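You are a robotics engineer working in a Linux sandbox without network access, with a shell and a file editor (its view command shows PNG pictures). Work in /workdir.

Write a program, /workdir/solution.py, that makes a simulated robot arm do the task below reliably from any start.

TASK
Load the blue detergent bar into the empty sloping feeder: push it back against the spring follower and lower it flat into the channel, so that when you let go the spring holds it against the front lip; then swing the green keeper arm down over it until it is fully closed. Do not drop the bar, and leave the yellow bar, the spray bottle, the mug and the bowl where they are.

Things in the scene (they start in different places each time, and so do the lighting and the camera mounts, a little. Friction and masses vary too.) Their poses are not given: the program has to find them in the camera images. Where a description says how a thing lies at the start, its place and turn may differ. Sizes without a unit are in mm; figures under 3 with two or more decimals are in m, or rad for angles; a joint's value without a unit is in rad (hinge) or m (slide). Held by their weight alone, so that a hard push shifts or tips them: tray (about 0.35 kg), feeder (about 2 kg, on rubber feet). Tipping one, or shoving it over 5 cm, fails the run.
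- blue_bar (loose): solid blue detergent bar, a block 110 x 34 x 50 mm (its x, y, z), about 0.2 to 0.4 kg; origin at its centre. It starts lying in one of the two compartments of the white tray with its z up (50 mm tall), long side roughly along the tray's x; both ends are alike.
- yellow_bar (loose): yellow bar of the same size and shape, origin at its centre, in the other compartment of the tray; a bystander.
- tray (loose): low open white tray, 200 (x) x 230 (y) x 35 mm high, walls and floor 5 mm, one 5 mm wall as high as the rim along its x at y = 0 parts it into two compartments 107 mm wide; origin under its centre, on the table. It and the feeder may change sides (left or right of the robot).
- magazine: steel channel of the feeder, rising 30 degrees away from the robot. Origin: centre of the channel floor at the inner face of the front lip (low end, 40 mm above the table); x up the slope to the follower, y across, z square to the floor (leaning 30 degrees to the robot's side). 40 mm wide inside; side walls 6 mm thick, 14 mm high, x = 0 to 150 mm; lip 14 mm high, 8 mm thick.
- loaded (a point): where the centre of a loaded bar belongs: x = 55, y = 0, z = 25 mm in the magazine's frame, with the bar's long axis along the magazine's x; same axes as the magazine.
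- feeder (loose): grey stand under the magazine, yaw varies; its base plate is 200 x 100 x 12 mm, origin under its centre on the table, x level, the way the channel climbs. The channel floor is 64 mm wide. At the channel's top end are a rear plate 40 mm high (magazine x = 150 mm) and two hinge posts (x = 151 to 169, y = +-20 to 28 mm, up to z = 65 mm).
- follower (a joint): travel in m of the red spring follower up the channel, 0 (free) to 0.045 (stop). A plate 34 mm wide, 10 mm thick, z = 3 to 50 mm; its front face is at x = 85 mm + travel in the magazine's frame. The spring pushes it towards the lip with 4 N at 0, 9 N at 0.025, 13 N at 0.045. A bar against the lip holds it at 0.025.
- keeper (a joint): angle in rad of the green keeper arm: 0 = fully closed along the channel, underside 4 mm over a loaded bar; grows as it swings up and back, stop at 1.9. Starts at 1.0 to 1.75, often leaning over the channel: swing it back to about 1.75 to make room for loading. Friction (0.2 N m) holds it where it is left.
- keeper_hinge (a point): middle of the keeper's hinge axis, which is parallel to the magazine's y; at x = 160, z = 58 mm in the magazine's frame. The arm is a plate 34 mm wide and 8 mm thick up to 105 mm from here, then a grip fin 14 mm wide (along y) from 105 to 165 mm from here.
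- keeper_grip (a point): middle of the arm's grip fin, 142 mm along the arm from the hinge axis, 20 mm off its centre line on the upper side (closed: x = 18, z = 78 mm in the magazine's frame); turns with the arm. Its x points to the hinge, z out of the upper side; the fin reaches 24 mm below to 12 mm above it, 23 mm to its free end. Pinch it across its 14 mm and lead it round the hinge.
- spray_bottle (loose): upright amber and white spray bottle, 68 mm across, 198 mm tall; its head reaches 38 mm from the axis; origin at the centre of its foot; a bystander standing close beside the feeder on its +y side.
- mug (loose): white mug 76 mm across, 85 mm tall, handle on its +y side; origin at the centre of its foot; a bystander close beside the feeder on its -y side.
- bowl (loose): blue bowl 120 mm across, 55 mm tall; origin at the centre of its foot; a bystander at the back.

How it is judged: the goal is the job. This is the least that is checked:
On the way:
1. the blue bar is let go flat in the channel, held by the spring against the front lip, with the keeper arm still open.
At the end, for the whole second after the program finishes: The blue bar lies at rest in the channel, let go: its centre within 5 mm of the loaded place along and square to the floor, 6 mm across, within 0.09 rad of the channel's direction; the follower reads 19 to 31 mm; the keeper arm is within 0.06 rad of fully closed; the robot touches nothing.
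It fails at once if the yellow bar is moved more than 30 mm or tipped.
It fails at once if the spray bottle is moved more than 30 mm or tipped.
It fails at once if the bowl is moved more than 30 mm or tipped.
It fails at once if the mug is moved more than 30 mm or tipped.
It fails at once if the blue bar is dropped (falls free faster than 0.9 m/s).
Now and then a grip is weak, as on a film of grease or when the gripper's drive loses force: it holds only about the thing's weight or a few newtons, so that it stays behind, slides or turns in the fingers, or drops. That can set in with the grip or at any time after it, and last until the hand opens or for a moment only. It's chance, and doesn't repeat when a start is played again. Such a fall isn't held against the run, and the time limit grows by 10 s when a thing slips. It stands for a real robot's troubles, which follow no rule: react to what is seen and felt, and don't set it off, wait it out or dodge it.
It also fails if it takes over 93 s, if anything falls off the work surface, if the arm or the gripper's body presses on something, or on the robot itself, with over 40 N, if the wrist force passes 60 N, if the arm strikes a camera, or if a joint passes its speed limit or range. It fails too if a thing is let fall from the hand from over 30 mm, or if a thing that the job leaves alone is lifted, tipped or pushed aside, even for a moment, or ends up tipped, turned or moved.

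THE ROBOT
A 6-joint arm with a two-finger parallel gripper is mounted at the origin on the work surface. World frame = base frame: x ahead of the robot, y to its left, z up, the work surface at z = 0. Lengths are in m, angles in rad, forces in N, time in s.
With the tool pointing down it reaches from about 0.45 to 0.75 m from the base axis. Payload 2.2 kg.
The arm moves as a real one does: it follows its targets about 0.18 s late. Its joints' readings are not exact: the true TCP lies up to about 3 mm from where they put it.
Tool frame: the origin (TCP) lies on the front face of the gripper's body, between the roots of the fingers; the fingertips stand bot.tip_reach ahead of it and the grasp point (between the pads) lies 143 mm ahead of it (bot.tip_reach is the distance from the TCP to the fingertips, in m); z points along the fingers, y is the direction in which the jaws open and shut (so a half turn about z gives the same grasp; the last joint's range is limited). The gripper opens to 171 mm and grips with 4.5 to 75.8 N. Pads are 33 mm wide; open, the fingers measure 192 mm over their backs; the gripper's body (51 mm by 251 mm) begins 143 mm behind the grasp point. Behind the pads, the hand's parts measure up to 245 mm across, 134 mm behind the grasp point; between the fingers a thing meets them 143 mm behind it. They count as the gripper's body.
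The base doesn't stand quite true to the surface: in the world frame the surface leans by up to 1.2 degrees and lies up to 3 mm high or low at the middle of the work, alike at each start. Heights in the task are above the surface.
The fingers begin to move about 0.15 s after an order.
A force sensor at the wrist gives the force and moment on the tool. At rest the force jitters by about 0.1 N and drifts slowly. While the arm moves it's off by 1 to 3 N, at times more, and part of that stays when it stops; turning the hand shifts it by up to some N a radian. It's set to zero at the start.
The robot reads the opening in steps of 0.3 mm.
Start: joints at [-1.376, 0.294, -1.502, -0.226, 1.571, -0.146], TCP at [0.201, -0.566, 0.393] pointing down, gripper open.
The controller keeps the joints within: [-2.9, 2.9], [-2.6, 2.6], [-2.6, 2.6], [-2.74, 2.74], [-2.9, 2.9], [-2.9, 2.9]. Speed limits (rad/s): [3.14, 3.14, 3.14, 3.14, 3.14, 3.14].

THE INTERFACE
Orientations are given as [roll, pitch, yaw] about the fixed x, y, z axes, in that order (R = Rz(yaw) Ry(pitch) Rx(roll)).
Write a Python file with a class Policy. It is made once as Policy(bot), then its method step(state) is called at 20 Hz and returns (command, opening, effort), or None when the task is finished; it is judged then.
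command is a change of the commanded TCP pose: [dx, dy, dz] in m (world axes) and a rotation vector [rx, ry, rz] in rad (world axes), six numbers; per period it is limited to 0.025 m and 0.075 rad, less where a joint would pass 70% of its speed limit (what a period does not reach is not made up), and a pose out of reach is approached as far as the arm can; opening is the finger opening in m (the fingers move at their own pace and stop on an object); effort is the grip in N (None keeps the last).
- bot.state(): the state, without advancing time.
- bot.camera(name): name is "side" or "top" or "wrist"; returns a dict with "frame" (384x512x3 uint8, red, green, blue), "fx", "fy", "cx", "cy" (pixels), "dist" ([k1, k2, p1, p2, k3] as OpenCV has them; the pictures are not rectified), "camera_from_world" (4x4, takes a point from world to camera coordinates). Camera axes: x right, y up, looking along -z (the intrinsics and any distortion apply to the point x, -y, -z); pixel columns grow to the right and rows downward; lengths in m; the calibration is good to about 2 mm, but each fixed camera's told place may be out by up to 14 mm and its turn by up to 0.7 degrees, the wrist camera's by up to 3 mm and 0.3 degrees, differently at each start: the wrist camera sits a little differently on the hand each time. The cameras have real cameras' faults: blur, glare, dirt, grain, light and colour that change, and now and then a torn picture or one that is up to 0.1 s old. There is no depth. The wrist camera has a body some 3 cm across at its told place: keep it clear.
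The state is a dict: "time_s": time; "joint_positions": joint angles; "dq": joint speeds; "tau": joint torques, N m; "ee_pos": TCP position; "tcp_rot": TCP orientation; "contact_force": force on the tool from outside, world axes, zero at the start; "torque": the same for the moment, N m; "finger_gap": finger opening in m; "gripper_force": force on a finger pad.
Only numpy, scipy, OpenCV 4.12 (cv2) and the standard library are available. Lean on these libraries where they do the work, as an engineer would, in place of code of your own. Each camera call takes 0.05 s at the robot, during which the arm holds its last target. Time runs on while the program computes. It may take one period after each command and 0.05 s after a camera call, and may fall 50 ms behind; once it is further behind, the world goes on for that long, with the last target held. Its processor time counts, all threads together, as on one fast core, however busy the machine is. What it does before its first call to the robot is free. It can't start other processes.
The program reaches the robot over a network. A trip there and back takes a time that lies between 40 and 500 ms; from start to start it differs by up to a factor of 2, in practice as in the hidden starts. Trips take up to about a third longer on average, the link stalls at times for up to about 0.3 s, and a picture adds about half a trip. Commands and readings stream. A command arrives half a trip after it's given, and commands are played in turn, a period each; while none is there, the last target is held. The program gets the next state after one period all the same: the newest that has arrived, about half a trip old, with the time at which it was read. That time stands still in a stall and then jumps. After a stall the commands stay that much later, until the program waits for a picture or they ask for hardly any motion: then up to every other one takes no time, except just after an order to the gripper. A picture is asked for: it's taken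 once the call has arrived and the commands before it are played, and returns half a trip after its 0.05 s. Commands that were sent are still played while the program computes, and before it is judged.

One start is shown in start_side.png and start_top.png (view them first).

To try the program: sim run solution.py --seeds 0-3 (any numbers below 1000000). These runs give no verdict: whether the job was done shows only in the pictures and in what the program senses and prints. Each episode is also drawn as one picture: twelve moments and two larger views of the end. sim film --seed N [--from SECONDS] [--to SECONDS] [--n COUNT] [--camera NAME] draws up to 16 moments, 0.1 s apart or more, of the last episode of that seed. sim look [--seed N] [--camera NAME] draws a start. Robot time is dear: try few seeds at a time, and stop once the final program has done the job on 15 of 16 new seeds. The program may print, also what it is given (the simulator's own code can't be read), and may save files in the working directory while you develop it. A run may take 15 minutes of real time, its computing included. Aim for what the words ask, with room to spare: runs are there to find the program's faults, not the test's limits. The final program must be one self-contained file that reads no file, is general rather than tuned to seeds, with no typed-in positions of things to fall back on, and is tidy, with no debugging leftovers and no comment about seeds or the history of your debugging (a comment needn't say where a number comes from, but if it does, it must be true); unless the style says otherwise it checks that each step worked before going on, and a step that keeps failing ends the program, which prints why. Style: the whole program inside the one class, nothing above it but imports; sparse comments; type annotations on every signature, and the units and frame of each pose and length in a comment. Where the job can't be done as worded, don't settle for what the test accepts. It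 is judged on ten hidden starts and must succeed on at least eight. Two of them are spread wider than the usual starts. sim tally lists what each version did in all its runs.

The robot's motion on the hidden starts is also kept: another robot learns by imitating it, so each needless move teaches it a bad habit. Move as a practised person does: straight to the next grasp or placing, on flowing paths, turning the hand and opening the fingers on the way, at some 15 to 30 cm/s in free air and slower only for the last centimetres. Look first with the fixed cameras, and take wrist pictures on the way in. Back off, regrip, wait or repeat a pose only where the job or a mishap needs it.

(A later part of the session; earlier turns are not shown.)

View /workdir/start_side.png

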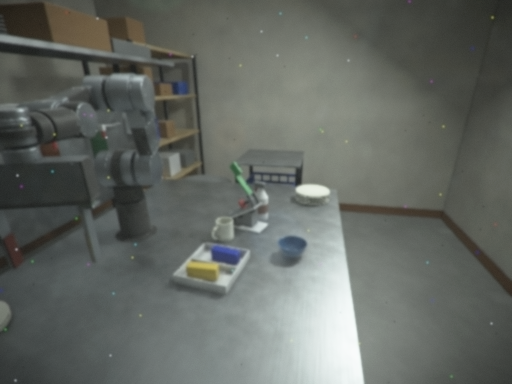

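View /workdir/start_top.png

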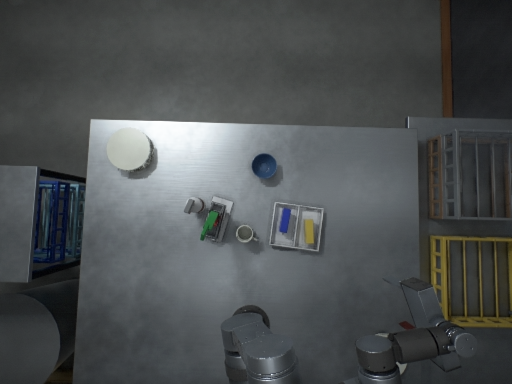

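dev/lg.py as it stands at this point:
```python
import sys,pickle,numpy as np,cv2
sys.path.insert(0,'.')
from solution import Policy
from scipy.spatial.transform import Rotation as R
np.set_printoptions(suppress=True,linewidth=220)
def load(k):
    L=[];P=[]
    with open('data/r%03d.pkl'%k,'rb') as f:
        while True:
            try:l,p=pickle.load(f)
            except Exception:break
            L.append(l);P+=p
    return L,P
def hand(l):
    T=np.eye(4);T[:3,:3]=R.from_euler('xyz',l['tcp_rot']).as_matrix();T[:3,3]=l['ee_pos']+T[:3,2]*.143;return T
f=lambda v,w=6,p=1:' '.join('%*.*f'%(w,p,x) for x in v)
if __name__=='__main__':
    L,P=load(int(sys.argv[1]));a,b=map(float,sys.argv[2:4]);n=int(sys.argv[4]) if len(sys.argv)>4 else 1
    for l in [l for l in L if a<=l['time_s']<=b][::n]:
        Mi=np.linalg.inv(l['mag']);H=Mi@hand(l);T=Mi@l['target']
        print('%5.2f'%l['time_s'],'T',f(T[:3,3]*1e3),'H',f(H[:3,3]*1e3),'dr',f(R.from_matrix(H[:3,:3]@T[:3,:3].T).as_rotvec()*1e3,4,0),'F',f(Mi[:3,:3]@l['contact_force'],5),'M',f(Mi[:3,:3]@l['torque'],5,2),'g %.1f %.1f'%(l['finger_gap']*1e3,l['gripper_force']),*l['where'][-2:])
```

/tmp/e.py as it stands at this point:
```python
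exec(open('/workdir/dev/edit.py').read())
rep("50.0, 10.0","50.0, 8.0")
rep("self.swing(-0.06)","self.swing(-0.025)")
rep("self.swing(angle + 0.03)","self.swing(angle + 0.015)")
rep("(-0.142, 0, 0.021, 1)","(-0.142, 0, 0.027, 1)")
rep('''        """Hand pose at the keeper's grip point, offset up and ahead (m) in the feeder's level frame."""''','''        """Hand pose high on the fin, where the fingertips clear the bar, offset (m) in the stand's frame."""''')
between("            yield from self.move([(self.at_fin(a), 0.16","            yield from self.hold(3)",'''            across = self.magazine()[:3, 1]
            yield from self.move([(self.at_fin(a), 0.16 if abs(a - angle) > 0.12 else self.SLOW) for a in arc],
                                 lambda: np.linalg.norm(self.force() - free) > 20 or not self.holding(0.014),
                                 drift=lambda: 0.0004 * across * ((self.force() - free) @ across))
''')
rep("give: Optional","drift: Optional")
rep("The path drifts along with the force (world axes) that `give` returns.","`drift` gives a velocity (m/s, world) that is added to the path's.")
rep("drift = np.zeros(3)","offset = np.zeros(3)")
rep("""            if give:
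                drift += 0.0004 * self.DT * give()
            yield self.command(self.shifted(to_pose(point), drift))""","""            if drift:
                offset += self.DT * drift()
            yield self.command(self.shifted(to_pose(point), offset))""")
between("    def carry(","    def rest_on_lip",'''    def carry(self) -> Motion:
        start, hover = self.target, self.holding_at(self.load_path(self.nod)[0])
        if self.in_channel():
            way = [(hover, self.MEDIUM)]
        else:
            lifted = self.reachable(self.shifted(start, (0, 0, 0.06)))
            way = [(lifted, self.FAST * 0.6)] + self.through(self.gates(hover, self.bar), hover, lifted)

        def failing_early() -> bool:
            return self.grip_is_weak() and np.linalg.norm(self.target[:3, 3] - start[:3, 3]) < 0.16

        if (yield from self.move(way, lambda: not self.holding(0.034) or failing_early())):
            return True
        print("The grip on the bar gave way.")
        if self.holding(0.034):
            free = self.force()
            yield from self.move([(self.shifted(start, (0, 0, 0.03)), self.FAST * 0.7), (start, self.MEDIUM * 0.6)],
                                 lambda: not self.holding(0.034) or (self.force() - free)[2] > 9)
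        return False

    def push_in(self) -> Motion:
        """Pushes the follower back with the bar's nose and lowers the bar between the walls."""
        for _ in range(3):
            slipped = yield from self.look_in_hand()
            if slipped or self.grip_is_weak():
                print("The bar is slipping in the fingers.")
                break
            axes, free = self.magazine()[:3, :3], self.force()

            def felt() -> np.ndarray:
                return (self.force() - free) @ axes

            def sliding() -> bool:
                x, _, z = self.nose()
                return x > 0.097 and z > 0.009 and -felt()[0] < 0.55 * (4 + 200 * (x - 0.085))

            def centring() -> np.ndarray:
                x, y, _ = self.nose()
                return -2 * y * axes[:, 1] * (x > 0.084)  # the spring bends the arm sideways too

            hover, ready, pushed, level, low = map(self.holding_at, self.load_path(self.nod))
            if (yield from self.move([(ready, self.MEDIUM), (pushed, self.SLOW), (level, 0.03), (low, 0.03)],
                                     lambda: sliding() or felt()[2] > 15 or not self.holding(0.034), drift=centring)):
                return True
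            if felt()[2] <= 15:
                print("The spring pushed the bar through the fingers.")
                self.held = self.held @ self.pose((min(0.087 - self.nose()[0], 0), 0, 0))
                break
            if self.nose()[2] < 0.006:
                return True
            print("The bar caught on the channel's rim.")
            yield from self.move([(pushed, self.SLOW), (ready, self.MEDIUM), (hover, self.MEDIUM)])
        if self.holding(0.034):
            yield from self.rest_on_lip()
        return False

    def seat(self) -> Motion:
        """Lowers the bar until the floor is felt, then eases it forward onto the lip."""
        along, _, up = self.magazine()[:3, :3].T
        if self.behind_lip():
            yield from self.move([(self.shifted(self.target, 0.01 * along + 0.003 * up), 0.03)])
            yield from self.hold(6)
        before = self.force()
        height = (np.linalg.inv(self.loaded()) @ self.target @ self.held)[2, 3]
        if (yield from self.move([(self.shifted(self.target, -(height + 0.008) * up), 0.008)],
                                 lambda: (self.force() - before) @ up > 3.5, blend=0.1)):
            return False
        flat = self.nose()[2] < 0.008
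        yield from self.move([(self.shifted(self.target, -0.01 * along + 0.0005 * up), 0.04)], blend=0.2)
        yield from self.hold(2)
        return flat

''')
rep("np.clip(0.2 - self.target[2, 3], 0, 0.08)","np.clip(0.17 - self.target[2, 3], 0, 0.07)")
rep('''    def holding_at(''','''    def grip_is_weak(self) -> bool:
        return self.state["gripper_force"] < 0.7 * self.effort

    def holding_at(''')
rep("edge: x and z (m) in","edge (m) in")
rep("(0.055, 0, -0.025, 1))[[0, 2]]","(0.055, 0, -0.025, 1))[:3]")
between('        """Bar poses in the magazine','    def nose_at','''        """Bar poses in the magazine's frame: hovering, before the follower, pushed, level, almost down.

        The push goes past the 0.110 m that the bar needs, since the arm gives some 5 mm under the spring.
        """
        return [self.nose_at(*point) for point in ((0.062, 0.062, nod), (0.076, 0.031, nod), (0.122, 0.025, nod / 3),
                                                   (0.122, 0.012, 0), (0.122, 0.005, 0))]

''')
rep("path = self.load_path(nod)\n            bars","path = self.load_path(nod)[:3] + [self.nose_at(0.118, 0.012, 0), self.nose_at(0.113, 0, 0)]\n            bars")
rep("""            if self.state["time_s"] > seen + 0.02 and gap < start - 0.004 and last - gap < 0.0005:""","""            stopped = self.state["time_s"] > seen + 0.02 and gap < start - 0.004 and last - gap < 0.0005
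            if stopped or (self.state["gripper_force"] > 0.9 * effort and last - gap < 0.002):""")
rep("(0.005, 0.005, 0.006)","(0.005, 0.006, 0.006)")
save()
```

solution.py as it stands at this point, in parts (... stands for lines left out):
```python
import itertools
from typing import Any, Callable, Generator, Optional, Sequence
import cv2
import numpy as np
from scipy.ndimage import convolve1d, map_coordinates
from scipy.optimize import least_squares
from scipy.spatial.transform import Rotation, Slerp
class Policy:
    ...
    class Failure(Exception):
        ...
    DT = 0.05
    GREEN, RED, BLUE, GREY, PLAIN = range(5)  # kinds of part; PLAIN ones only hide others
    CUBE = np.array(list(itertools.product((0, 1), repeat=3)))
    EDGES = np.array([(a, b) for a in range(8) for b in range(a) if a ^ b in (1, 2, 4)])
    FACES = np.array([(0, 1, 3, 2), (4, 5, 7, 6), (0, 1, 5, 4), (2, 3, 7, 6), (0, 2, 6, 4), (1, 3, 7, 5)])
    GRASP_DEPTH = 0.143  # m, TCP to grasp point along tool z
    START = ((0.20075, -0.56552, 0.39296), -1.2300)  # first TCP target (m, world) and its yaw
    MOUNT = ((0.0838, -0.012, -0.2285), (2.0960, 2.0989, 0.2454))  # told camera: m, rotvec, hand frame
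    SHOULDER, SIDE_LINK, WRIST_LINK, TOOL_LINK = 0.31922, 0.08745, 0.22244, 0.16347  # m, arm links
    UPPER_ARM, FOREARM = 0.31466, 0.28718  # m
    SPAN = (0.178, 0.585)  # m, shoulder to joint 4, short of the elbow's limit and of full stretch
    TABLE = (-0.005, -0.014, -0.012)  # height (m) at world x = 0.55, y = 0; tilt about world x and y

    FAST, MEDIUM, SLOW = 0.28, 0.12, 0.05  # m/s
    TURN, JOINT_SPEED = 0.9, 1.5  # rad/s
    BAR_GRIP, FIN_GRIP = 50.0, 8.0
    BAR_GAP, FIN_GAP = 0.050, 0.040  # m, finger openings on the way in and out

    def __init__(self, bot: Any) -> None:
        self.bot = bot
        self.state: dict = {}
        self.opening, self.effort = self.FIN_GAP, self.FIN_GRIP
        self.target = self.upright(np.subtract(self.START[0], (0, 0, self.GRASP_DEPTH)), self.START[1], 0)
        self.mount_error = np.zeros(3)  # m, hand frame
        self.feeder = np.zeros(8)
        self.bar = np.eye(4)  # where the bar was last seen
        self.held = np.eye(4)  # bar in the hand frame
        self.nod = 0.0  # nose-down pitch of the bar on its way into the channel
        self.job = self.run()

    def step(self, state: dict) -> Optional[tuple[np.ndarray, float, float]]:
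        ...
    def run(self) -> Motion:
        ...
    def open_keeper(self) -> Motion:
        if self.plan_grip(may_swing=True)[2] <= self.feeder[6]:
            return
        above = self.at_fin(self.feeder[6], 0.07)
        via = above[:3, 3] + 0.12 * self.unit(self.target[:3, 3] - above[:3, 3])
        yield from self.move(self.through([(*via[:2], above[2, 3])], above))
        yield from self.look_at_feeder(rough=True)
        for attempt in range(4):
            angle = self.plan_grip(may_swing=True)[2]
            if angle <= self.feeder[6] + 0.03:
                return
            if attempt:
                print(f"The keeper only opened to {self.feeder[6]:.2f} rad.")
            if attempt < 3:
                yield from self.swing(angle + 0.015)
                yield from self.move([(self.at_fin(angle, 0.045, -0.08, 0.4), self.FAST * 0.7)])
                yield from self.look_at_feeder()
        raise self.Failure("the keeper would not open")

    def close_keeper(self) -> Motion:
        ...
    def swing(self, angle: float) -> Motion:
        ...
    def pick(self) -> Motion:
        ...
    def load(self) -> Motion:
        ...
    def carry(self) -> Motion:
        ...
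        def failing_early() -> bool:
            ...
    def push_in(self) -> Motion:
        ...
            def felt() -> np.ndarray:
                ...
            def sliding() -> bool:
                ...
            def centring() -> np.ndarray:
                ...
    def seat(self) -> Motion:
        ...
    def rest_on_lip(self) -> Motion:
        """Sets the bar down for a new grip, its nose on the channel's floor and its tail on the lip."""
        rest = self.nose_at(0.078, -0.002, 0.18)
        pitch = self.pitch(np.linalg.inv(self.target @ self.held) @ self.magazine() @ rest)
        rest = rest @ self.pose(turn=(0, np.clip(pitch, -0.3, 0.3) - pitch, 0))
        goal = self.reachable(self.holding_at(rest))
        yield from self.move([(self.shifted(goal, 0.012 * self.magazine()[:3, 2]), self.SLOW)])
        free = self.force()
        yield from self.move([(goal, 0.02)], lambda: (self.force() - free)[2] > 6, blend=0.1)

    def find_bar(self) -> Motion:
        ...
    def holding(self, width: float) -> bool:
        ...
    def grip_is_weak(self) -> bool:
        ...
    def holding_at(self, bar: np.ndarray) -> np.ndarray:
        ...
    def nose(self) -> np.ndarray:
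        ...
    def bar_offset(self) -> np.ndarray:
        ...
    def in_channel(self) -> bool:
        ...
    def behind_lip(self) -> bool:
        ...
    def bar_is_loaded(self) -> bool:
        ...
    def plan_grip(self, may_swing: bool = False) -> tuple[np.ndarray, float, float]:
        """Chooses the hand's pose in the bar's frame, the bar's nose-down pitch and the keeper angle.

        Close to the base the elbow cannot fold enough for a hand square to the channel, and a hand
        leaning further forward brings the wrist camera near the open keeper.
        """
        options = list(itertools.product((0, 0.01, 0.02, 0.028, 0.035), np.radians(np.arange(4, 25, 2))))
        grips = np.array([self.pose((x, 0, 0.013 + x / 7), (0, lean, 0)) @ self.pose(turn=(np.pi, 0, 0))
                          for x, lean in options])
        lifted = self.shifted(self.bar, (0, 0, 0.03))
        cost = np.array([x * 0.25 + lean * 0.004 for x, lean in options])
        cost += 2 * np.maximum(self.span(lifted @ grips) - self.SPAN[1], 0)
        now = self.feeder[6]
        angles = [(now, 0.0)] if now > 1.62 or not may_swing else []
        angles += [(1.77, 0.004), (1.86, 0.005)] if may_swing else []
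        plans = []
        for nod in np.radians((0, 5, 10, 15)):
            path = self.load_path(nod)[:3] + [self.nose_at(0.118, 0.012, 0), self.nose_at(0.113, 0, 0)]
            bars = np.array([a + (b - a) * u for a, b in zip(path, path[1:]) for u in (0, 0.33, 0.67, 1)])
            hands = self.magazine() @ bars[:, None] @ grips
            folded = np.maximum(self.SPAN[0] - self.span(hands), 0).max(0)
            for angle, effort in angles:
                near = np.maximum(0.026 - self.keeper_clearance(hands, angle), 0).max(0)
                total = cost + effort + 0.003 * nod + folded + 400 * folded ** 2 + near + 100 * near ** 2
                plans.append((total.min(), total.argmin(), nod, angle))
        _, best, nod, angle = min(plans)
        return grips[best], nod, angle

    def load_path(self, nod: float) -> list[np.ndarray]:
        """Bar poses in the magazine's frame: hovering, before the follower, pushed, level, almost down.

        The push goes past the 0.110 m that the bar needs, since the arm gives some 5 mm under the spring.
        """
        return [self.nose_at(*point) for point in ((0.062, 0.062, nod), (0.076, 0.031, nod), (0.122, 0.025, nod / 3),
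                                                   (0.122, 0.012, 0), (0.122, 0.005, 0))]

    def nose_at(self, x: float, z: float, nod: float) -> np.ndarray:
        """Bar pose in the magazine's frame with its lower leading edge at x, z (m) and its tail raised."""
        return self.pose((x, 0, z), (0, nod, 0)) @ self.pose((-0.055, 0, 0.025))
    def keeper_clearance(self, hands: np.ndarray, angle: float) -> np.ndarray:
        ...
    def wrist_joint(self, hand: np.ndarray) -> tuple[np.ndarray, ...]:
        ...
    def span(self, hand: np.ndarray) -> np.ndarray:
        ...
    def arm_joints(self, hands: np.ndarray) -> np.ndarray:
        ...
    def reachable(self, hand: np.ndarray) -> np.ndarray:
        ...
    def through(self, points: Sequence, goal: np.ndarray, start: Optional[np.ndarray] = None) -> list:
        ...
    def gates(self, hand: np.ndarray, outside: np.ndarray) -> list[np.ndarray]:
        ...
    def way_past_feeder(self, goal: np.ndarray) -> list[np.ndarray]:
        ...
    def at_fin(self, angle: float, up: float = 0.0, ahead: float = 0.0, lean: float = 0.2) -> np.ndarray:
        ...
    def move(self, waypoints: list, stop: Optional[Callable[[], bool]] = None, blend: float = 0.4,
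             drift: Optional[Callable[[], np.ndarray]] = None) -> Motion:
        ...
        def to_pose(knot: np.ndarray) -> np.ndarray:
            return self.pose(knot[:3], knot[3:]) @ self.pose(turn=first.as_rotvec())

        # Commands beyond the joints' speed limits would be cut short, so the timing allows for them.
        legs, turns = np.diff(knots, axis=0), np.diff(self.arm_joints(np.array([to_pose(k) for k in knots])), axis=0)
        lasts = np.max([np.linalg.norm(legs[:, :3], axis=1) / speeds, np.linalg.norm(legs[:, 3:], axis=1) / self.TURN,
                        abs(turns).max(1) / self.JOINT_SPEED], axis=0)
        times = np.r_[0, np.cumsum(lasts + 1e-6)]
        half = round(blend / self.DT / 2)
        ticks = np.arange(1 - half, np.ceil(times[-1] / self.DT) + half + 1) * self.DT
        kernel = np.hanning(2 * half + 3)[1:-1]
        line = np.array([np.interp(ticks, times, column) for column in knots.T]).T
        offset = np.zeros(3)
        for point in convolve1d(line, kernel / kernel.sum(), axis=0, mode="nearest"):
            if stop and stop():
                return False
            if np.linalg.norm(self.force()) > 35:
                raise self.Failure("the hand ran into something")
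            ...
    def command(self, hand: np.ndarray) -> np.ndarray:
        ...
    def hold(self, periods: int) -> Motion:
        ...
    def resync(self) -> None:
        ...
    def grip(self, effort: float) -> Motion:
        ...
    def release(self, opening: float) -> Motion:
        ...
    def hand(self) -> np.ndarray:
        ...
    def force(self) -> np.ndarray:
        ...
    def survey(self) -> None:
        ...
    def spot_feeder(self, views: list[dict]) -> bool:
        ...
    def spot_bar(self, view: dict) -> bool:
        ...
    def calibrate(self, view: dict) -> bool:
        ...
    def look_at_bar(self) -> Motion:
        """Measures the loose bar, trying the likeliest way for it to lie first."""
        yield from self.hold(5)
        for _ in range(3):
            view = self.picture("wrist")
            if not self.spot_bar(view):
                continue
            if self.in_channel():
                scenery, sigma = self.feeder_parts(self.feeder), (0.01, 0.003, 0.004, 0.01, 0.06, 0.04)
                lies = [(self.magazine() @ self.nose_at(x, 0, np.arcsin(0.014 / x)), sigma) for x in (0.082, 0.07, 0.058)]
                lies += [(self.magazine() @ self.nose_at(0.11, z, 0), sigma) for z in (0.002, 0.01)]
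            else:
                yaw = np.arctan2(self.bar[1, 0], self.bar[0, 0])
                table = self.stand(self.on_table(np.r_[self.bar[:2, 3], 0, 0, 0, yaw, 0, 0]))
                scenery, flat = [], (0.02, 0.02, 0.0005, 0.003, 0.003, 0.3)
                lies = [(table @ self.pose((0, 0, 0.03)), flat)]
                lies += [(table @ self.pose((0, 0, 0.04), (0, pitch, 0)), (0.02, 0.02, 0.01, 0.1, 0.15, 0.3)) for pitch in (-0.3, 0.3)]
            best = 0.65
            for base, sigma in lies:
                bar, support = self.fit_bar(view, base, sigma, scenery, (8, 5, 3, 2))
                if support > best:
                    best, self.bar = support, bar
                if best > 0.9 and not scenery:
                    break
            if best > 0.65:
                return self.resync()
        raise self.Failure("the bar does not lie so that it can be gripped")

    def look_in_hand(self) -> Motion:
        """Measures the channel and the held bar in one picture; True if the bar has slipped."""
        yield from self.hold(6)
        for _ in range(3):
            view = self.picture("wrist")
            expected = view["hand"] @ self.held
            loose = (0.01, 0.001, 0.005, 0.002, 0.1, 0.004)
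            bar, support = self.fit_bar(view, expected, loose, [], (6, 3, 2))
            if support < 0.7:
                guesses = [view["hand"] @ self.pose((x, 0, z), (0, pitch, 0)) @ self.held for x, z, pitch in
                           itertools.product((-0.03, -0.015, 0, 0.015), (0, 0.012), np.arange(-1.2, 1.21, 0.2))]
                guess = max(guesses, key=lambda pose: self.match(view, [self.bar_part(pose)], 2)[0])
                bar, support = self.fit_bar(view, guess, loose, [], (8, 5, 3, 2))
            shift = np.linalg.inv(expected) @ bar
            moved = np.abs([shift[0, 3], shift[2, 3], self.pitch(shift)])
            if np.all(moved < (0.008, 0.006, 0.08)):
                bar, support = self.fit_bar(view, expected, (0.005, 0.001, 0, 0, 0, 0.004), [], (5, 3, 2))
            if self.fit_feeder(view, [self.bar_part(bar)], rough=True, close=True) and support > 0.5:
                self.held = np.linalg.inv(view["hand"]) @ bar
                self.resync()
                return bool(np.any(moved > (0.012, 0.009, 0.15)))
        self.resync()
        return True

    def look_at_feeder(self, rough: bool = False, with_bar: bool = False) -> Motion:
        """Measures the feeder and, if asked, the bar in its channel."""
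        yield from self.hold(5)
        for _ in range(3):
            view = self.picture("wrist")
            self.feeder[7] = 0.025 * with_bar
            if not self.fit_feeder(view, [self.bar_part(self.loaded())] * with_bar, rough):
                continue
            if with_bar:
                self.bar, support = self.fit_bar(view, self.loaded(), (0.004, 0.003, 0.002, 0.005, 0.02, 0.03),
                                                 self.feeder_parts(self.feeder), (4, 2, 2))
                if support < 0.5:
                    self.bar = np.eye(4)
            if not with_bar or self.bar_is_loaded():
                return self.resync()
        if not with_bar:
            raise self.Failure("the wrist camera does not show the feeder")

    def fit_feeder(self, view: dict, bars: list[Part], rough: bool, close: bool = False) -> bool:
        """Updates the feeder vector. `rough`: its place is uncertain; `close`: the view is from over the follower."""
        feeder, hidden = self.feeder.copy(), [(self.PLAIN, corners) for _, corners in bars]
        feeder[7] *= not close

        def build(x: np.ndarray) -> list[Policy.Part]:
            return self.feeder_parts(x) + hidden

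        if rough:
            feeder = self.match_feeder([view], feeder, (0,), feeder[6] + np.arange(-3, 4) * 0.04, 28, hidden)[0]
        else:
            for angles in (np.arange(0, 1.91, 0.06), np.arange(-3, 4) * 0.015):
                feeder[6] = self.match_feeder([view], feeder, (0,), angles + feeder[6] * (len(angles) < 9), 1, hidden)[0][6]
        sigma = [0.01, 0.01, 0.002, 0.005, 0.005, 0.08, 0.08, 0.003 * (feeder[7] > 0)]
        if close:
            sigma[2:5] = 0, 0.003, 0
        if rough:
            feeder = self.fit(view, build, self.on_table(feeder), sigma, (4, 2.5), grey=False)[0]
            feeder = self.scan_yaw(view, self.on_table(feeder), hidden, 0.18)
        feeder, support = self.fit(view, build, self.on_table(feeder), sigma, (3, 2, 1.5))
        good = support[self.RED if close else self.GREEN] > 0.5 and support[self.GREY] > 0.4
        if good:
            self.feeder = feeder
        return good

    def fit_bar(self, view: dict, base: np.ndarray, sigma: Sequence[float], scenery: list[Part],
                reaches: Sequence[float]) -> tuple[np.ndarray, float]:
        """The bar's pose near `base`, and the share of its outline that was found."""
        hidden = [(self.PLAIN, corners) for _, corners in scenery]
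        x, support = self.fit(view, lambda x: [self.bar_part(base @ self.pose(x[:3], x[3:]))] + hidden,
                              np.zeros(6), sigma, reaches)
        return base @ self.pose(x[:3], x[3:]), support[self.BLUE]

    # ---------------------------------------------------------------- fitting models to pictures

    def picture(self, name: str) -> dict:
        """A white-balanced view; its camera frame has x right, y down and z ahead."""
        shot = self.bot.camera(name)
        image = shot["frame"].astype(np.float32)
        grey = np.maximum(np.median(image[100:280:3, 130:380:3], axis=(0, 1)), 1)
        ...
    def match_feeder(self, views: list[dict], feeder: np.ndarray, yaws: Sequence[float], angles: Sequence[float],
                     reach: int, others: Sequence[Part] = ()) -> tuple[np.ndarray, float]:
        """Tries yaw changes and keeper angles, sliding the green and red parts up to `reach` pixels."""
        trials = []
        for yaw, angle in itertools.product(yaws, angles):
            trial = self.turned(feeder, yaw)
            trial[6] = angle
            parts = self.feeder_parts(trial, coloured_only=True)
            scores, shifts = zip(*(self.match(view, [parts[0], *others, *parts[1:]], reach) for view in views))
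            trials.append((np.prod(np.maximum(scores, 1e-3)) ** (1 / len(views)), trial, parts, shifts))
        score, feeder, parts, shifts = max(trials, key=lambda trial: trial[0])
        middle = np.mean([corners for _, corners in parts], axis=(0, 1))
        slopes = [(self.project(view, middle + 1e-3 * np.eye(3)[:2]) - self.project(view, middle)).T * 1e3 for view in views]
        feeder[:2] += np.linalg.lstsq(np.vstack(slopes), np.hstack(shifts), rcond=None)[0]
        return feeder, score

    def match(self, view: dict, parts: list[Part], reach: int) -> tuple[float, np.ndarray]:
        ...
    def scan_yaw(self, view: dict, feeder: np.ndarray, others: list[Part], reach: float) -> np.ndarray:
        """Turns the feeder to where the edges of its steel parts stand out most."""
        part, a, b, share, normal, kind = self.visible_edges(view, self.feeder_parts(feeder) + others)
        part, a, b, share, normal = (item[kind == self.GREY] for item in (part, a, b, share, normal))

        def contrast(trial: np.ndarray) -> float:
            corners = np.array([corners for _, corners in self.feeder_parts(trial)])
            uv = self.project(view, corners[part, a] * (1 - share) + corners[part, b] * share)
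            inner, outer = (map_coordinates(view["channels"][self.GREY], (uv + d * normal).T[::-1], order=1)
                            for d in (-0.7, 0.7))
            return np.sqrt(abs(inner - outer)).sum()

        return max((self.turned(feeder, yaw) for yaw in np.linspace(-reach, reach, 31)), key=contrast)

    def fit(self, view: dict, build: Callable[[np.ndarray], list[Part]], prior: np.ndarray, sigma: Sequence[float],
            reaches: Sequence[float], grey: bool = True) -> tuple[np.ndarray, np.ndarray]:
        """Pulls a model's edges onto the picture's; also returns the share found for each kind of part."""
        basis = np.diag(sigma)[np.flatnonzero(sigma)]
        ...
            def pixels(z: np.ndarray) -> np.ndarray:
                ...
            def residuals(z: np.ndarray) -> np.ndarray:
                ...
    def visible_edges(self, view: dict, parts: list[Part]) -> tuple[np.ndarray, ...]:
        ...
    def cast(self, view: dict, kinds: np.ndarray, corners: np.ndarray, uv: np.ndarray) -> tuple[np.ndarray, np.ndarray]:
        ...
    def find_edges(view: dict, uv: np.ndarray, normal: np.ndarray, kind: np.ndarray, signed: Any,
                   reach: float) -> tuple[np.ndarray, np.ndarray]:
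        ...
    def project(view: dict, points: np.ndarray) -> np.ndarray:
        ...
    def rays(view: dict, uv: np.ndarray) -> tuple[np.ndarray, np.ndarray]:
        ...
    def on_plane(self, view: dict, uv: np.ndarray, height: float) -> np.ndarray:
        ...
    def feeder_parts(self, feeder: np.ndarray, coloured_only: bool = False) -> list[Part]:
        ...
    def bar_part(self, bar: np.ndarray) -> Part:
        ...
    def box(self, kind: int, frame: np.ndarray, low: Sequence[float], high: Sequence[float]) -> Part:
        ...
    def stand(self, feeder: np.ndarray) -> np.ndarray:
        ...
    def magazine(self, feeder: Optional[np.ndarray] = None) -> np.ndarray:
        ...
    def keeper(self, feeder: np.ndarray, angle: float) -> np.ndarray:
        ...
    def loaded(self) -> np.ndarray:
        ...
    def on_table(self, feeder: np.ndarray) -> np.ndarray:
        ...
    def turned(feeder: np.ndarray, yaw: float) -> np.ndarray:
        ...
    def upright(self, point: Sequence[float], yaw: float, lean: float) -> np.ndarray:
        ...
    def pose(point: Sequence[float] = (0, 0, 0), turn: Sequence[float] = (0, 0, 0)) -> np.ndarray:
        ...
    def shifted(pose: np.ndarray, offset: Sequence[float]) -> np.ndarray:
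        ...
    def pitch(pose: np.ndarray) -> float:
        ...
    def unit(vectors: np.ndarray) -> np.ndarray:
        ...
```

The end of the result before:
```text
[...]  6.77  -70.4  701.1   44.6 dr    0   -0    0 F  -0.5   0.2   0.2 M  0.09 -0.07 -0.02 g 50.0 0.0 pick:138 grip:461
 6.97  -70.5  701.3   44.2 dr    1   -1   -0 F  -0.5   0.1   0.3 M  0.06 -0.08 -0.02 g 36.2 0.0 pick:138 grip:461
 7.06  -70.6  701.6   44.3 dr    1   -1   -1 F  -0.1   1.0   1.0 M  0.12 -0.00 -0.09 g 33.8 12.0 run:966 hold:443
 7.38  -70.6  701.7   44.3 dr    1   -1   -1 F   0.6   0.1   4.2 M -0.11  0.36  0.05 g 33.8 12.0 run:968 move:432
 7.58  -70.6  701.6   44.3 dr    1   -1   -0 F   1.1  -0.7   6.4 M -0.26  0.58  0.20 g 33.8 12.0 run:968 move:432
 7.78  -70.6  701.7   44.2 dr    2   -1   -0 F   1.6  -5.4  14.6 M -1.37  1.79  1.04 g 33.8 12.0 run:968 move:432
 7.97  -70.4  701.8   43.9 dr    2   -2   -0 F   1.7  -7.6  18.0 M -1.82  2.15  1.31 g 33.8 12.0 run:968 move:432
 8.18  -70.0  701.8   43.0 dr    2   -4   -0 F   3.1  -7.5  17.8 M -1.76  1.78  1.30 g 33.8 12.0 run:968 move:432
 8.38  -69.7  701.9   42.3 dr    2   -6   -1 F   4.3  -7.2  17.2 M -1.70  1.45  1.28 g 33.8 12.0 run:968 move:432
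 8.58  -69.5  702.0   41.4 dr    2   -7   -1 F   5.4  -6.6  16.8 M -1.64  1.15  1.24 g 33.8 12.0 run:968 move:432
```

```bash
cd /workdir; cat > /tmp/e.py <<'E'
exec(open('/workdir/dev/edit.py').read())
rep("    BAR_GRIP, FIN_GRIP = 50.0, 8.0\n","    BAR_GRIP, FIN_GRIP = 25.0, 8.0  # light enough for the pads to slide before a jam does harm\n")
rep("= 0.050, 0.040","= 0.046, 0.040")
rep("self.swing(-0.025)","self.swing(-0.06)")
rep("(-0.142, 0, 0.027, 1)","(-0.142, 0, 0.03, 1)")
rep("0.013 + x / 7","0.014 + x / 8")
rep("(0.122, 0.005, 0)","(0.122, 0.006, 0)")
rep("-(height + 0.008) * up), 0.008)]","-(height + 0.005) * up), 0.004 + 0.4 * max(height - 0.008, 0))]")
rep("> 3.5, blend=0.1)):","> 3, blend=0.1)):")
rep("""        yield from self.move([(self.shifted(self.target, -0.01 * along + 0.0005 * up), 0.04)], blend=0.2)""","""        yield self.command(self.shifted(self.target, 0.0006 * up))
        yield from self.move([(self.shifted(self.target, -0.01 * along), 0.04)], blend=0.2)""")
rep("self.nose_at(0.078, -0.002, 0.18)","self.nose_at(0.073, -0.002, 0.19)")
rep("""self.shifted(goal, 0.012 * self.magazine()[:3, 2]), self.SLOW)])
        free = self.force()
        yield from self.move([(goal, 0.02)], lambda: (self.force() - free)[2] > 6, blend=0.1)""","""self.shifted(goal, 0.01 * self.magazine()[:3, 2]), self.SLOW * 1.5)])
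        free = self.force()
        yield from self.move([(goal, 0.008)], lambda: (self.force() - free)[2] > 5, blend=0.1)""")
rep("""        offset = np.zeros(3)
""","""        offset, pressing = np.zeros(3), 0
""")
rep("""            if np.linalg.norm(self.force()) > 35:
""","""            pressing = pressing + 1 if np.linalg.norm(self.force()) > 40 else 0
            if pressing > 6:
""")
rep("""        self.feeder = np.zeros(8)
""","""        self.feeder = np.zeros(8)
        self.feeder_known = False  # measured with the wrist camera
""")
rep("self.look_at_feeder(rough=True)","self.look_at_feeder()")
rep("""            slipped = yield from self.look_in_hand()
            if slipped or self.grip_is_weak():""","""            seen = yield from self.look_in_hand()
            if not (seen and self.grip_will_do()) or self.grip_is_weak():""")
between("        now = self.feeder[6]","    def load_path",'''        now = self.feeder[6]
        angles = [(now, 0.0)] if now > 1.62 or not may_swing else []
        angles += [(1.77, 0.004), (1.86, 0.005)] if may_swing else []
        plans = []
        for nod, (angle, effort) in itertools.product(self.NODS, angles):
            folded, near = self.shortfalls(grips, nod, angle)
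            total = cost + effort + 0.003 * nod + folded + 400 * folded ** 2 + near + 100 * near ** 2
            plans.append((total.min(), total.argmin(), nod, angle))
        _, best, nod, angle = min(plans)
        return grips[best], nod, angle

    def shortfalls(self, grips: np.ndarray, nod: float, angle: float) -> tuple[np.ndarray, np.ndarray]:
        """For each grip, how far (m) loading eats into the elbow's margin and the margin round the keeper."""
        path = self.load_path(nod)[:3] + [self.nose_at(0.118, 0.012, 0), self.nose_at(0.113, 0, 0)]
        bars = np.array([a + (b - a) * u for a, b in zip(path, path[1:]) for u in (0, 0.33, 0.67, 1)])
        hands = self.magazine() @ bars[:, None] @ grips
        return (np.maximum(self.SPAN[0] - self.span(hands), 0).max(0),
                np.maximum(0.026 - self.keeper_clearance(hands, angle), 0).max(0))

    def grip_will_do(self) -> bool:
        """Whether the bar can be loaded as it now sits in the hand; picks the pitch to do it with."""
        grip = np.linalg.inv(self.held)
        trials = [(np.hstack(self.shortfalls(grip[None], nod, self.feeder[6])), nod) for nod in self.NODS]
        (folded, near), self.nod = min(trials, key=lambda trial: trial[0] @ (2, 1) + 0.003 * abs(trial[1] - self.nod))
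        return folded < 0.011 and near < 0.018 and abs(grip[0, 3]) < 0.045 and 0.005 < grip[2, 3] < 0.027

''')
rep("    BAR_GAP, FIN_GAP","    NODS = np.radians((0, 5, 10, 15))\n    BAR_GAP, FIN_GAP")
between("                scenery, sigma = self.feeder_parts","            else:\n                yaw",'''                scenery = self.feeder_parts(self.feeder)
                hidden = [(self.PLAIN, corners) for _, corners in scenery[1:3]]
                places = [self.nose_at(x, 0, np.arcsin(0.014 / x)) for x in np.arange(0.056, 0.09, 0.004)]
                places += [self.nose_at(0.11, z, 0) for z in (0, 0.005, 0.01)]
                best = max(places, key=lambda bar: self.match(view, [self.bar_part(self.magazine() @ bar)] + hidden, 1)[0])
                lies = [(self.magazine() @ best, (0.005, 0.003, 0.002, 0.01, pitch, 0.04)) for pitch in (0.01, 0.1)]
''')
rep("if best > 0.9 and not scenery:","if best > 0.85:")
between("    def look_in_hand","    def fit_bar",'''    def look_in_hand(self) -> Motion:
        """Measures the channel and the held bar in one picture; False if the bar is not made out."""
        yield from self.hold(6)
        for _ in range(3):
            view = self.picture("wrist")
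            expected = view["hand"] @ self.held
            loose = (0.01, 0.001, 0.005, 0.002, 0.1, 0.004)
            bar, support = self.fit_bar(view, expected, loose, [], (6, 3, 2))
            if support < 0.7:
                guesses = [view["hand"] @ self.pose((x, 0, z), (0, pitch, 0)) @ self.held for x, z, pitch in
                           itertools.product((-0.03, -0.015, 0, 0.015), (0, 0.012), np.arange(-1.2, 1.21, 0.2))]
                guess = max(guesses, key=lambda pose: self.match(view, [self.bar_part(pose)], 2)[0])
                bar, support = self.fit_bar(view, guess, loose, [], (8, 5, 3, 2))
            shift = np.linalg.inv(expected) @ bar
            # Height and pitch are seen poorly from here: unless clearly changed, they stay as gripped.
            if np.all(np.abs([shift[0, 3], shift[2, 3], self.pitch(shift)]) < (0.008, 0.005, 0.07)):
                bar, support = self.fit_bar(view, expected, (0.005, 0.001, 0, 0, 0, 0.004), [], (5, 3, 2))
            if self.fit_feeder(view, [self.bar_part(bar)] * int(support > 0.5), close=True) and support > 0.5:
                break
        if not self.feeder_known:
            raise self.Failure("the wrist camera does not show the channel")
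        if support > 0.5:
            self.held = np.linalg.inv(view["hand"]) @ bar
        self.resync()
        return support > 0.5

    def look_at_feeder(self, with_bar: bool = False) -> Motion:
        """Measures the feeder and, if asked, the bar in its channel."""
        yield from self.hold(5)
        found = False
        for _ in range(3):
            view = self.picture("wrist")
            self.feeder[7] = 0.025 * with_bar
            if not self.fit_feeder(view, [self.bar_part(self.loaded())] * with_bar):
                continue
            found = True
            if with_bar:
                bar, support = self.fit_bar(view, self.loaded(), (0.004, 0.003, 0.002, 0.005, 0.02, 0.03),
                                            self.feeder_parts(self.feeder), (4, 2, 2))
                self.bar = bar if support > 0.5 else np.eye(4)
            if not with_bar or self.bar_is_loaded():
                break
        if not found:
            raise self.Failure("the wrist camera does not show the feeder")
        self.resync()

    def fit_feeder(self, view: dict, bars: list[Part], close: bool = False) -> bool:
        """Updates the feeder vector, first near its last measured place. `close`: seen from over the follower."""
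        hidden = [(self.PLAIN, corners) for _, corners in bars]
        shown = (self.RED,) if close else (self.RED, self.GREEN)

        def build(x: np.ndarray) -> list[Policy.Part]:
            parts = self.feeder_parts(x)
            return [(self.PLAIN if close and kind == self.GREEN else kind, corners) for kind, corners in parts] + hidden

        for rough in (False, True)[not self.feeder_known:]:
            feeder = self.on_table(self.feeder)
            feeder[7] *= not close
            sigma = np.array([0.002, 0.001, 0.001, 0.002, 0.002, 0.004, 0.08, 0.003 * (feeder[7] > 0)])
            if close:
                sigma[[2, 4, 6]] = 0
            elif self.feeder_known:
                feeder[6] = self.match_feeder([view], feeder, (0,), np.arange(0, 1.91, 0.06), 1, hidden)[0][6]
            angles = feeder[6] + np.arange(-3, 4) * (0 if close else 0.04 if rough else 0.015)
            matched = self.match_feeder([view], feeder, (0,), np.unique(angles), 28 if rough else 1, hidden, shown)[0]
            feeder[6] = matched[6]
            if rough:
                sigma[[0, 1, 5]] = 0.01, 0.01, 0.03
                feeder = self.fit(view, build, self.on_table(matched), sigma, (5, 3), grey=False)[0]
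                feeder = self.on_table(self.scan_yaw(view, self.on_table(feeder), hidden, 0.21))
            feeder, support = self.fit(view, build, feeder, sigma, (3, 2, 1.5))
            if support[shown[-1]] > 0.65 and support[self.GREY] > 0.5:
                self.feeder, self.feeder_known = feeder, True
                return True
        return False

''')
rep("reach: int, others: Sequence[Part] = ()) ->","reach: int, others: Sequence[Part] = (), shown: Sequence[int] = (0, 1)) ->")
rep("parts = self.feeder_parts(trial, coloured_only=True)","parts = [part for part in self.feeder_parts(trial, coloured_only=True) if part[0] in shown]")
rep("np.linspace(-reach, reach, 31)","np.linspace(-reach, reach, 43)")
save()
E
python3 /tmp/e.py
cat > dev/rp.py <<'E'
import sys;sys.path.insert(0,'dev')
from lg import *
import time
class Bot:
    def camera(s,n): return s.q['shot']
    def state(s): return s.q['state']
class P2(Policy):
    def resync(s): pass
    def fit(s,*a,**k):
        r=super().fit(*a,**k)
        if len(r[0])==8: s.lf=r;s.nf+=1
        else: s.lb=r
        return r
def step(p,q):
    p.bot.q=q;p.state=q['state'];p.bar=q['bar'].copy();p.held=q['held'].copy();p.mount_error=q['me'];p.lf=p.lb=None;p.nf=0
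    n,a,k=q['ctx'];k={x:y for x,y in k.items() if x!='rough'}
    g=getattr(p,n)(*a,**k)
    try:
        while True: next(g)
    except StopIteration as e: return e.value
    except Policy.Failure: return 'FAIL'
if __name__=='__main__':
  for k in sys.argv[1:]:
    L,P=load(int(k));print('--',k);p=None
    for q in P:
        if q['ctx'] is None or q['name']!='wrist': continue
        if p is None: p=P2(Bot());p.feeder=q['feeder'].copy()
        t=time.process_time();ok=step(p,q);t=time.process_time()-t
        o='%4.1f %-6s'%(q['state']['time_s'],q['ctx'][0][-6:])
        if p.lf: x,sup=p.lf;o+=' '.join([f(x[:3]*1e3),f(x[3:7],6,3),f(x[7:]*1e3,4,0),'|',f(sup[[0,1,3]],4,2),'n%d'%p.nf])
        else: o+=' '*73
        if p.lb: x,sup=p.lb;o+=' || '+f(x[:3]*1e3,5)+f(x[4:]*1e3,5,0)+' %.2f'%sup[2]
        print(o,ok,'%.2f'%t)
E
OMP_NUM_THREADS=1 python3 dev/rp.py 3 4 5 6 7 8 9 10 11 12 13 14
```

```text
-- 3
 4.2 feeder 379.2  244.3  -11.5 -0.014 -0.012 -0.194  1.463    0 | 0.94 0.00 0.81 n2 None 0.07
 8.5 feeder 379.9  245.0  -11.2 -0.013 -0.012 -0.196  1.868    0 | 1.00 0.91 0.92 n1 None 0.07
11.7 at_bar                                                                          ||  -3.6   0.0   0.1   -0    -5 1.00 None 0.02
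16.1 at_bar                                                                          ||  -1.2   0.9   0.3    1    -6 1.00 None 0.02
17.3 at_bar                                                                          ||  -3.4  -0.1   0.1   -0    -7 1.00 None 0.02
22.4 n_hand 380.3  244.6  -10.5 -0.016 -0.012 -0.197  1.868    0 | 0.00 0.90 0.93 n1 ||  -2.1  -0.3   0.0    0    -1 1.00 True 0.03
27.7 feeder 381.7  244.8  -11.0 -0.014 -0.010 -0.199  1.866   25 | 0.83 0.91 0.83 n1 ||  -1.0   2.4   1.9   24    18 0.97 None 0.09
33.4 feeder 380.7  244.6  -12.2 -0.014 -0.012 -0.198  0.000   25 | 0.99 0.00 0.84 n1 ||  -1.2   5.9   0.1   -2    14 0.95 None 0.12
33.4 feeder 380.5  244.5  -11.7 -0.015 -0.011 -0.197 -0.005   25 | 0.99 0.00 0.84 n1 ||  -1.0   6.0   0.1   -1    11 0.95 None 0.12
33.4 feeder 380.1  244.5  -11.6 -0.015 -0.010 -0.195 -0.012   25 | 0.99 0.00 0.82 n1 ||  -0.6   6.0   0.1   -1     8 0.95 None 0.12
-- 4
 3.2 feeder 488.6 -126.1   -7.3 -0.013 -0.012 -0.084  1.087    0 | 0.98 0.00 0.90 n2 None 0.07
 8.1 feeder 489.2 -125.4   -5.2 -0.012 -0.012 -0.090  1.820    0 | 0.93 1.00 0.94 n1 None 0.08
11.0 at_bar                                                                          ||   0.3   0.1   0.1    0    48 1.00 None 0.02
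16.5 n_hand 490.8 -125.5   -4.0 -0.015 -0.012 -0.094  1.820    0 | 0.00 1.00 0.83 n1 ||   0.6  -0.5   0.0    0    -2 0.94 True 0.04
21.9 feeder 491.3 -125.7   -4.4 -0.012 -0.012 -0.093  1.819   25 | 0.84 1.00 0.92 n1 ||   0.1  -0.9   1.5   17     1 1.00 None 0.09
27.6 feeder 490.0 -126.5   -3.5 -0.013 -0.014 -0.084 -0.016   25 | 1.00 0.00 0.92 n1 ||   1.8   0.4   1.5    5     3 1.00 None 0.11
-- 5
 2.7 feeder 481.1 -291.5   -3.6 -0.014 -0.012 -0.296  1.256    0 | 1.00 0.00 1.00 n2 None 0.06
 7.2 feeder 481.3 -291.7   -2.3 -0.015 -0.010 -0.296  1.784    0 | 1.00 1.00 0.93 n1 None 0.07
10.1 at_bar                                                                          ||  -1.4  -0.6   0.2    1     4 1.00 None 0.02
15.6 n_hand 484.1 -292.3   -1.7 -0.017 -0.012 -0.293  1.784    0 | 0.00 0.88 0.81 n1 ||   2.4  -0.5   0.0    0     2 0.92 True 0.04
20.8 feeder 485.7 -293.6   -2.3 -0.016 -0.012 -0.294  1.788   26 | 1.00 0.82 0.86 n1 ||   0.5  -0.7   1.9   15     3 1.00 None 0.08
26.4 feeder 485.7 -293.2   -1.3 -0.015 -0.014 -0.290 -0.002   25 | 0.97 0.00 0.95 n1 ||   0.6   0.3   1.8    5    -1 1.00 None 0.11
-- 6
 3.0 at_bar                                                                          ||   1.7   0.2   0.2    1    -5 1.00 None 0.02
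 8.4 n_hand 390.8  311.5  -11.3 -0.011 -0.012 -0.152  1.670    0 | 0.00 1.00 0.79 n2 ||   0.9  -0.5   0.0    0    -0 1.00 True 0.06
13.8 feeder 390.0  312.1  -11.9 -0.013 -0.012 -0.154  1.660   26 | 0.94 1.00 0.87 n1 ||   0.7   1.9   1.9   16     5 1.00 None 0.09
19.3 feeder 388.1  311.7  -10.0 -0.015 -0.014 -0.152 -0.049   25 | 0.99 0.00 0.80 n1 ||   3.6   3.5   2.1    5    33 0.96 None 0.12
-- 7
 4.2 feeder 379.1  244.0  -12.1 -0.014 -0.012 -0.189  1.460    0 | 0.89 0.00 0.96 n2 None 0.06
 8.7 feeder 380.2  245.1  -11.5 -0.013 -0.013 -0.196  1.870    0 | 1.00 0.91 0.90 n1 None 0.07
11.8 at_bar                                                                          ||  -4.3   0.3   0.1   -0    -9 1.00 None 0.02
17.1 n_hand 380.5  244.4  -10.5 -0.015 -0.012 -0.193  1.870    0 | 0.00 1.00 0.89 n1 ||  -0.8  -0.3   0.0    0    -0 1.00 True 0.04
22.7 feeder 381.5  243.8  -11.4 -0.015 -0.012 -0.194  1.871   25 | 0.97 0.92 0.84 n1 ||  -1.3  -1.0   1.9   26     4 1.00 None 0.09
28.3 feeder 380.3  244.1  -11.6 -0.014 -0.012 -0.192  0.035   25 | 0.96 0.00 0.93 n1 ||   0.0  -0.4   1.4    4    10 0.81 None 0.11
-- 8
 2.6 feeder 431.4 -323.7   -3.9 -0.013 -0.014 -0.246  1.237    0 | 0.98 0.00 0.93 n2 None 0.06
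 7.2 feeder 431.8 -323.4   -2.5 -0.012 -0.012 -0.248  1.773    0 | 1.00 0.90 0.99 n1 None 0.07
10.5 at_bar                                                                          ||  -1.5  -0.1   0.4    1    -4 1.00 None 0.02
16.5 n_hand 433.2 -324.9   -1.9 -0.013 -0.012 -0.247  1.773    0 | 0.00 1.00 0.66 n1 ||   0.2  -0.4   0.0    0    -0 0.98 True 0.03
22.2 feeder 438.2 -323.4   -2.5 -0.011 -0.013 -0.257  1.776   25 | 1.00 0.91 0.86 n1 ||   0.4  -0.5   1.9   17    14 1.00 None 0.08
27.7 feeder 436.6 -324.6   -1.6 -0.014 -0.014 -0.251  0.006   25 | 0.99 0.00 0.86 n1 ||   1.1   0.4   1.0    3    14 1.00 None 0.11
-- 9
 2.8 feeder 431.6 -226.2   -4.3 -0.015 -0.014  0.197  1.469    0 | 0.97 0.00 0.87 n2 None 0.06
 7.2 feeder 432.6 -225.9   -4.1 -0.016 -0.012  0.193  1.759    0 | 1.00 0.90 0.95 n1 None 0.07
 9.5 at_bar                                                                          ||  -1.8  -0.4  -0.1    1     1 1.00 None 0.02
14.6 n_hand 433.9 -226.4   -3.2 -0.019 -0.012  0.200  1.759    0 | 0.00 1.00 0.81 n1 ||  -0.6  -0.8   0.0    0     0 0.86 True 0.04
20.1 feeder 434.7 -226.2   -4.1 -0.017 -0.011  0.198  1.755   25 | 0.94 0.78 0.87 n1 ||  -0.2  -0.4   1.7   16    -4 1.00 None 0.09
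25.8 feeder 433.8 -226.7   -6.3 -0.017 -0.015  0.202  0.052   25 | 1.00 0.00 0.80 n1 ||   0.4  -0.7   1.0    4    -9 0.94 None 0.12
29.9 feeder 434.1 -226.8   -6.4 -0.020 -0.015  0.199 -0.007   25 | 1.00 0.00 0.85 n1 ||  -0.3  -0.5   1.2    3    -5 1.00 None 0.12
-- 10
 3.4 at_bar                                                                          ||   0.4  -0.1  -0.0    0    10 1.00 None 0.02
 7.6 n_hand 420.6  221.0   -9.7 -0.015 -0.012  0.194  1.700    0 | 0.00 0.96 0.93 n2 ||   0.3  -0.3   0.0    0     2 1.00 True 0.06
 7.6 n_hand 420.7  220.7   -9.6 -0.017 -0.012  0.195  1.700    0 | 0.00 0.96 0.95 n1 ||   0.3  -0.3   0.0    0     2 0.92 True 0.04
 7.6 n_hand 420.5  220.8   -9.6 -0.016 -0.012  0.195  1.700    0 | 0.00 0.96 0.94 n1 ||   0.4  -0.4   0.0    0     2 0.94 True 0.04
11.9 n_hand 423.1  221.7   -9.6 -0.016 -0.012  0.194  1.700    0 | 0.00 0.95 0.92 n1 ||  13.1  -0.2 -10.4   86     6 0.54 True 0.19
12.8 at_bar                                                                          ||  -2.7   3.2   0.2    1    -4 1.00 None 0.04
15.7 n_hand 423.4  221.7   -9.6 -0.017 -0.012  0.194  1.700    0 | 0.00 0.91 0.94 n1 ||  -5.2  -0.4  -7.9 -192     4 0.94 True 0.03
15.7 n_hand 423.4  221.7   -9.6 -0.017 -0.012  0.194  1.700    0 | 0.00 0.91 0.94 n1 ||  -5.2  -0.4  -8.0 -190     4 1.00 True 0.03
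15.7 n_hand 423.4  221.7   -9.6 -0.017 -0.012  0.193  1.700    0 | 0.00 0.91 0.93 n1 ||  -5.2  -0.4  -7.7 -190     5 0.96 True 0.03
-- 11
 2.7 feeder 378.0 -249.2   -4.9 -0.016 -0.010 -0.334  1.646    0 | 1.00 0.00 0.86 n2 None 0.06
 6.9 feeder 378.6 -250.3   -4.9 -0.018 -0.011 -0.333  1.793    0 | 1.00 0.80 0.94 n1 None 0.08
10.3 at_bar                                                                          ||  -3.3  -1.3  -0.1   -0    -2 1.00 None 0.02
16.1 n_hand 378.5 -249.3   -3.6 -0.016 -0.012 -0.329  1.793    0 | 0.00 0.79 0.87 n1 ||  -1.0  -0.8   0.0    0    -2 0.82 True 0.04
21.6 feeder 377.0 -250.9   -5.0 -0.020 -0.009 -0.327  1.814   29 | 0.93 0.82 0.87 n1 ||   4.0   1.0   0.5    9    -8 1.00 None 0.09
27.3 feeder 380.8 -250.4   -5.3 -0.017 -0.013 -0.330  0.045   25 | 1.00 0.00 0.83 n1 ||   0.2  -0.3   1.2    4   -11 0.94 None 0.12
31.1 feeder 381.1 -250.6   -5.9 -0.017 -0.012 -0.331 -0.014   25 | 1.00 0.00 0.95 n1 ||  -0.3  -0.0   1.6    4    -3 0.94 None 0.12
-- 12
 4.5 feeder 339.1  341.0  -14.6 -0.009 -0.011 -0.226  1.308    0 | 0.98 0.00 0.99 n2 None 0.06
 8.9 feeder 341.2  340.5  -13.3 -0.010 -0.013 -0.228  1.793    0 | 1.00 0.90 0.80 n1 None 0.08
12.4 at_bar                                                                          ||  -0.4  -0.0   0.2    1     4 1.00 None 0.02
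18.1 n_hand 343.0  339.4  -12.3 -0.013 -0.012 -0.223  1.793    0 | 0.00 1.00 0.79 n1 ||   0.5  -0.8   0.0    0    -2 0.87 True 0.04
-- 13
 3.1 at_bar                                                                          ||   1.2   0.9   0.1    1    22 0.98 None 0.02
 8.1 n_hand 493.2  235.1   -9.0 -0.012 -0.012 -0.169  1.760    0 | 0.00 1.00 0.93 n2 ||   0.3  -0.5   0.0    0     0 1.00 True 0.05
13.5 feeder 493.0  236.0   -8.5 -0.014 -0.013 -0.173  1.730   27 | 0.85 1.00 0.80 n1 ||   1.3  -1.4   0.7   12     2 1.00 None 0.08
19.2 feeder 491.5  235.7   -6.7 -0.016 -0.012 -0.169 -0.026   25 | 1.00 0.00 0.94 n1 ||   2.1  -1.1  -0.3   -2     4 1.00 None 0.10
-- 14
 3.9 feeder 405.7  141.4  -10.1 -0.012 -0.013  0.251  1.089    0 | 0.88 0.00 0.97 n2 None 0.06
 8.6 feeder 405.0  141.6   -9.2 -0.012 -0.011  0.249  1.841    0 | 1.00 0.90 0.91 n1 None 0.07
11.2 at_bar                                                                          ||  -7.3  -0.2  -0.3   -0   -12 1.00 None 0.02
15.6 n_hand 404.6  141.0   -8.7 -0.013 -0.012  0.249  1.841    0 | 0.00 0.86 0.86 n1 ||  -0.2  -0.7   0.0    0    -4 1.00 True 0.03
```

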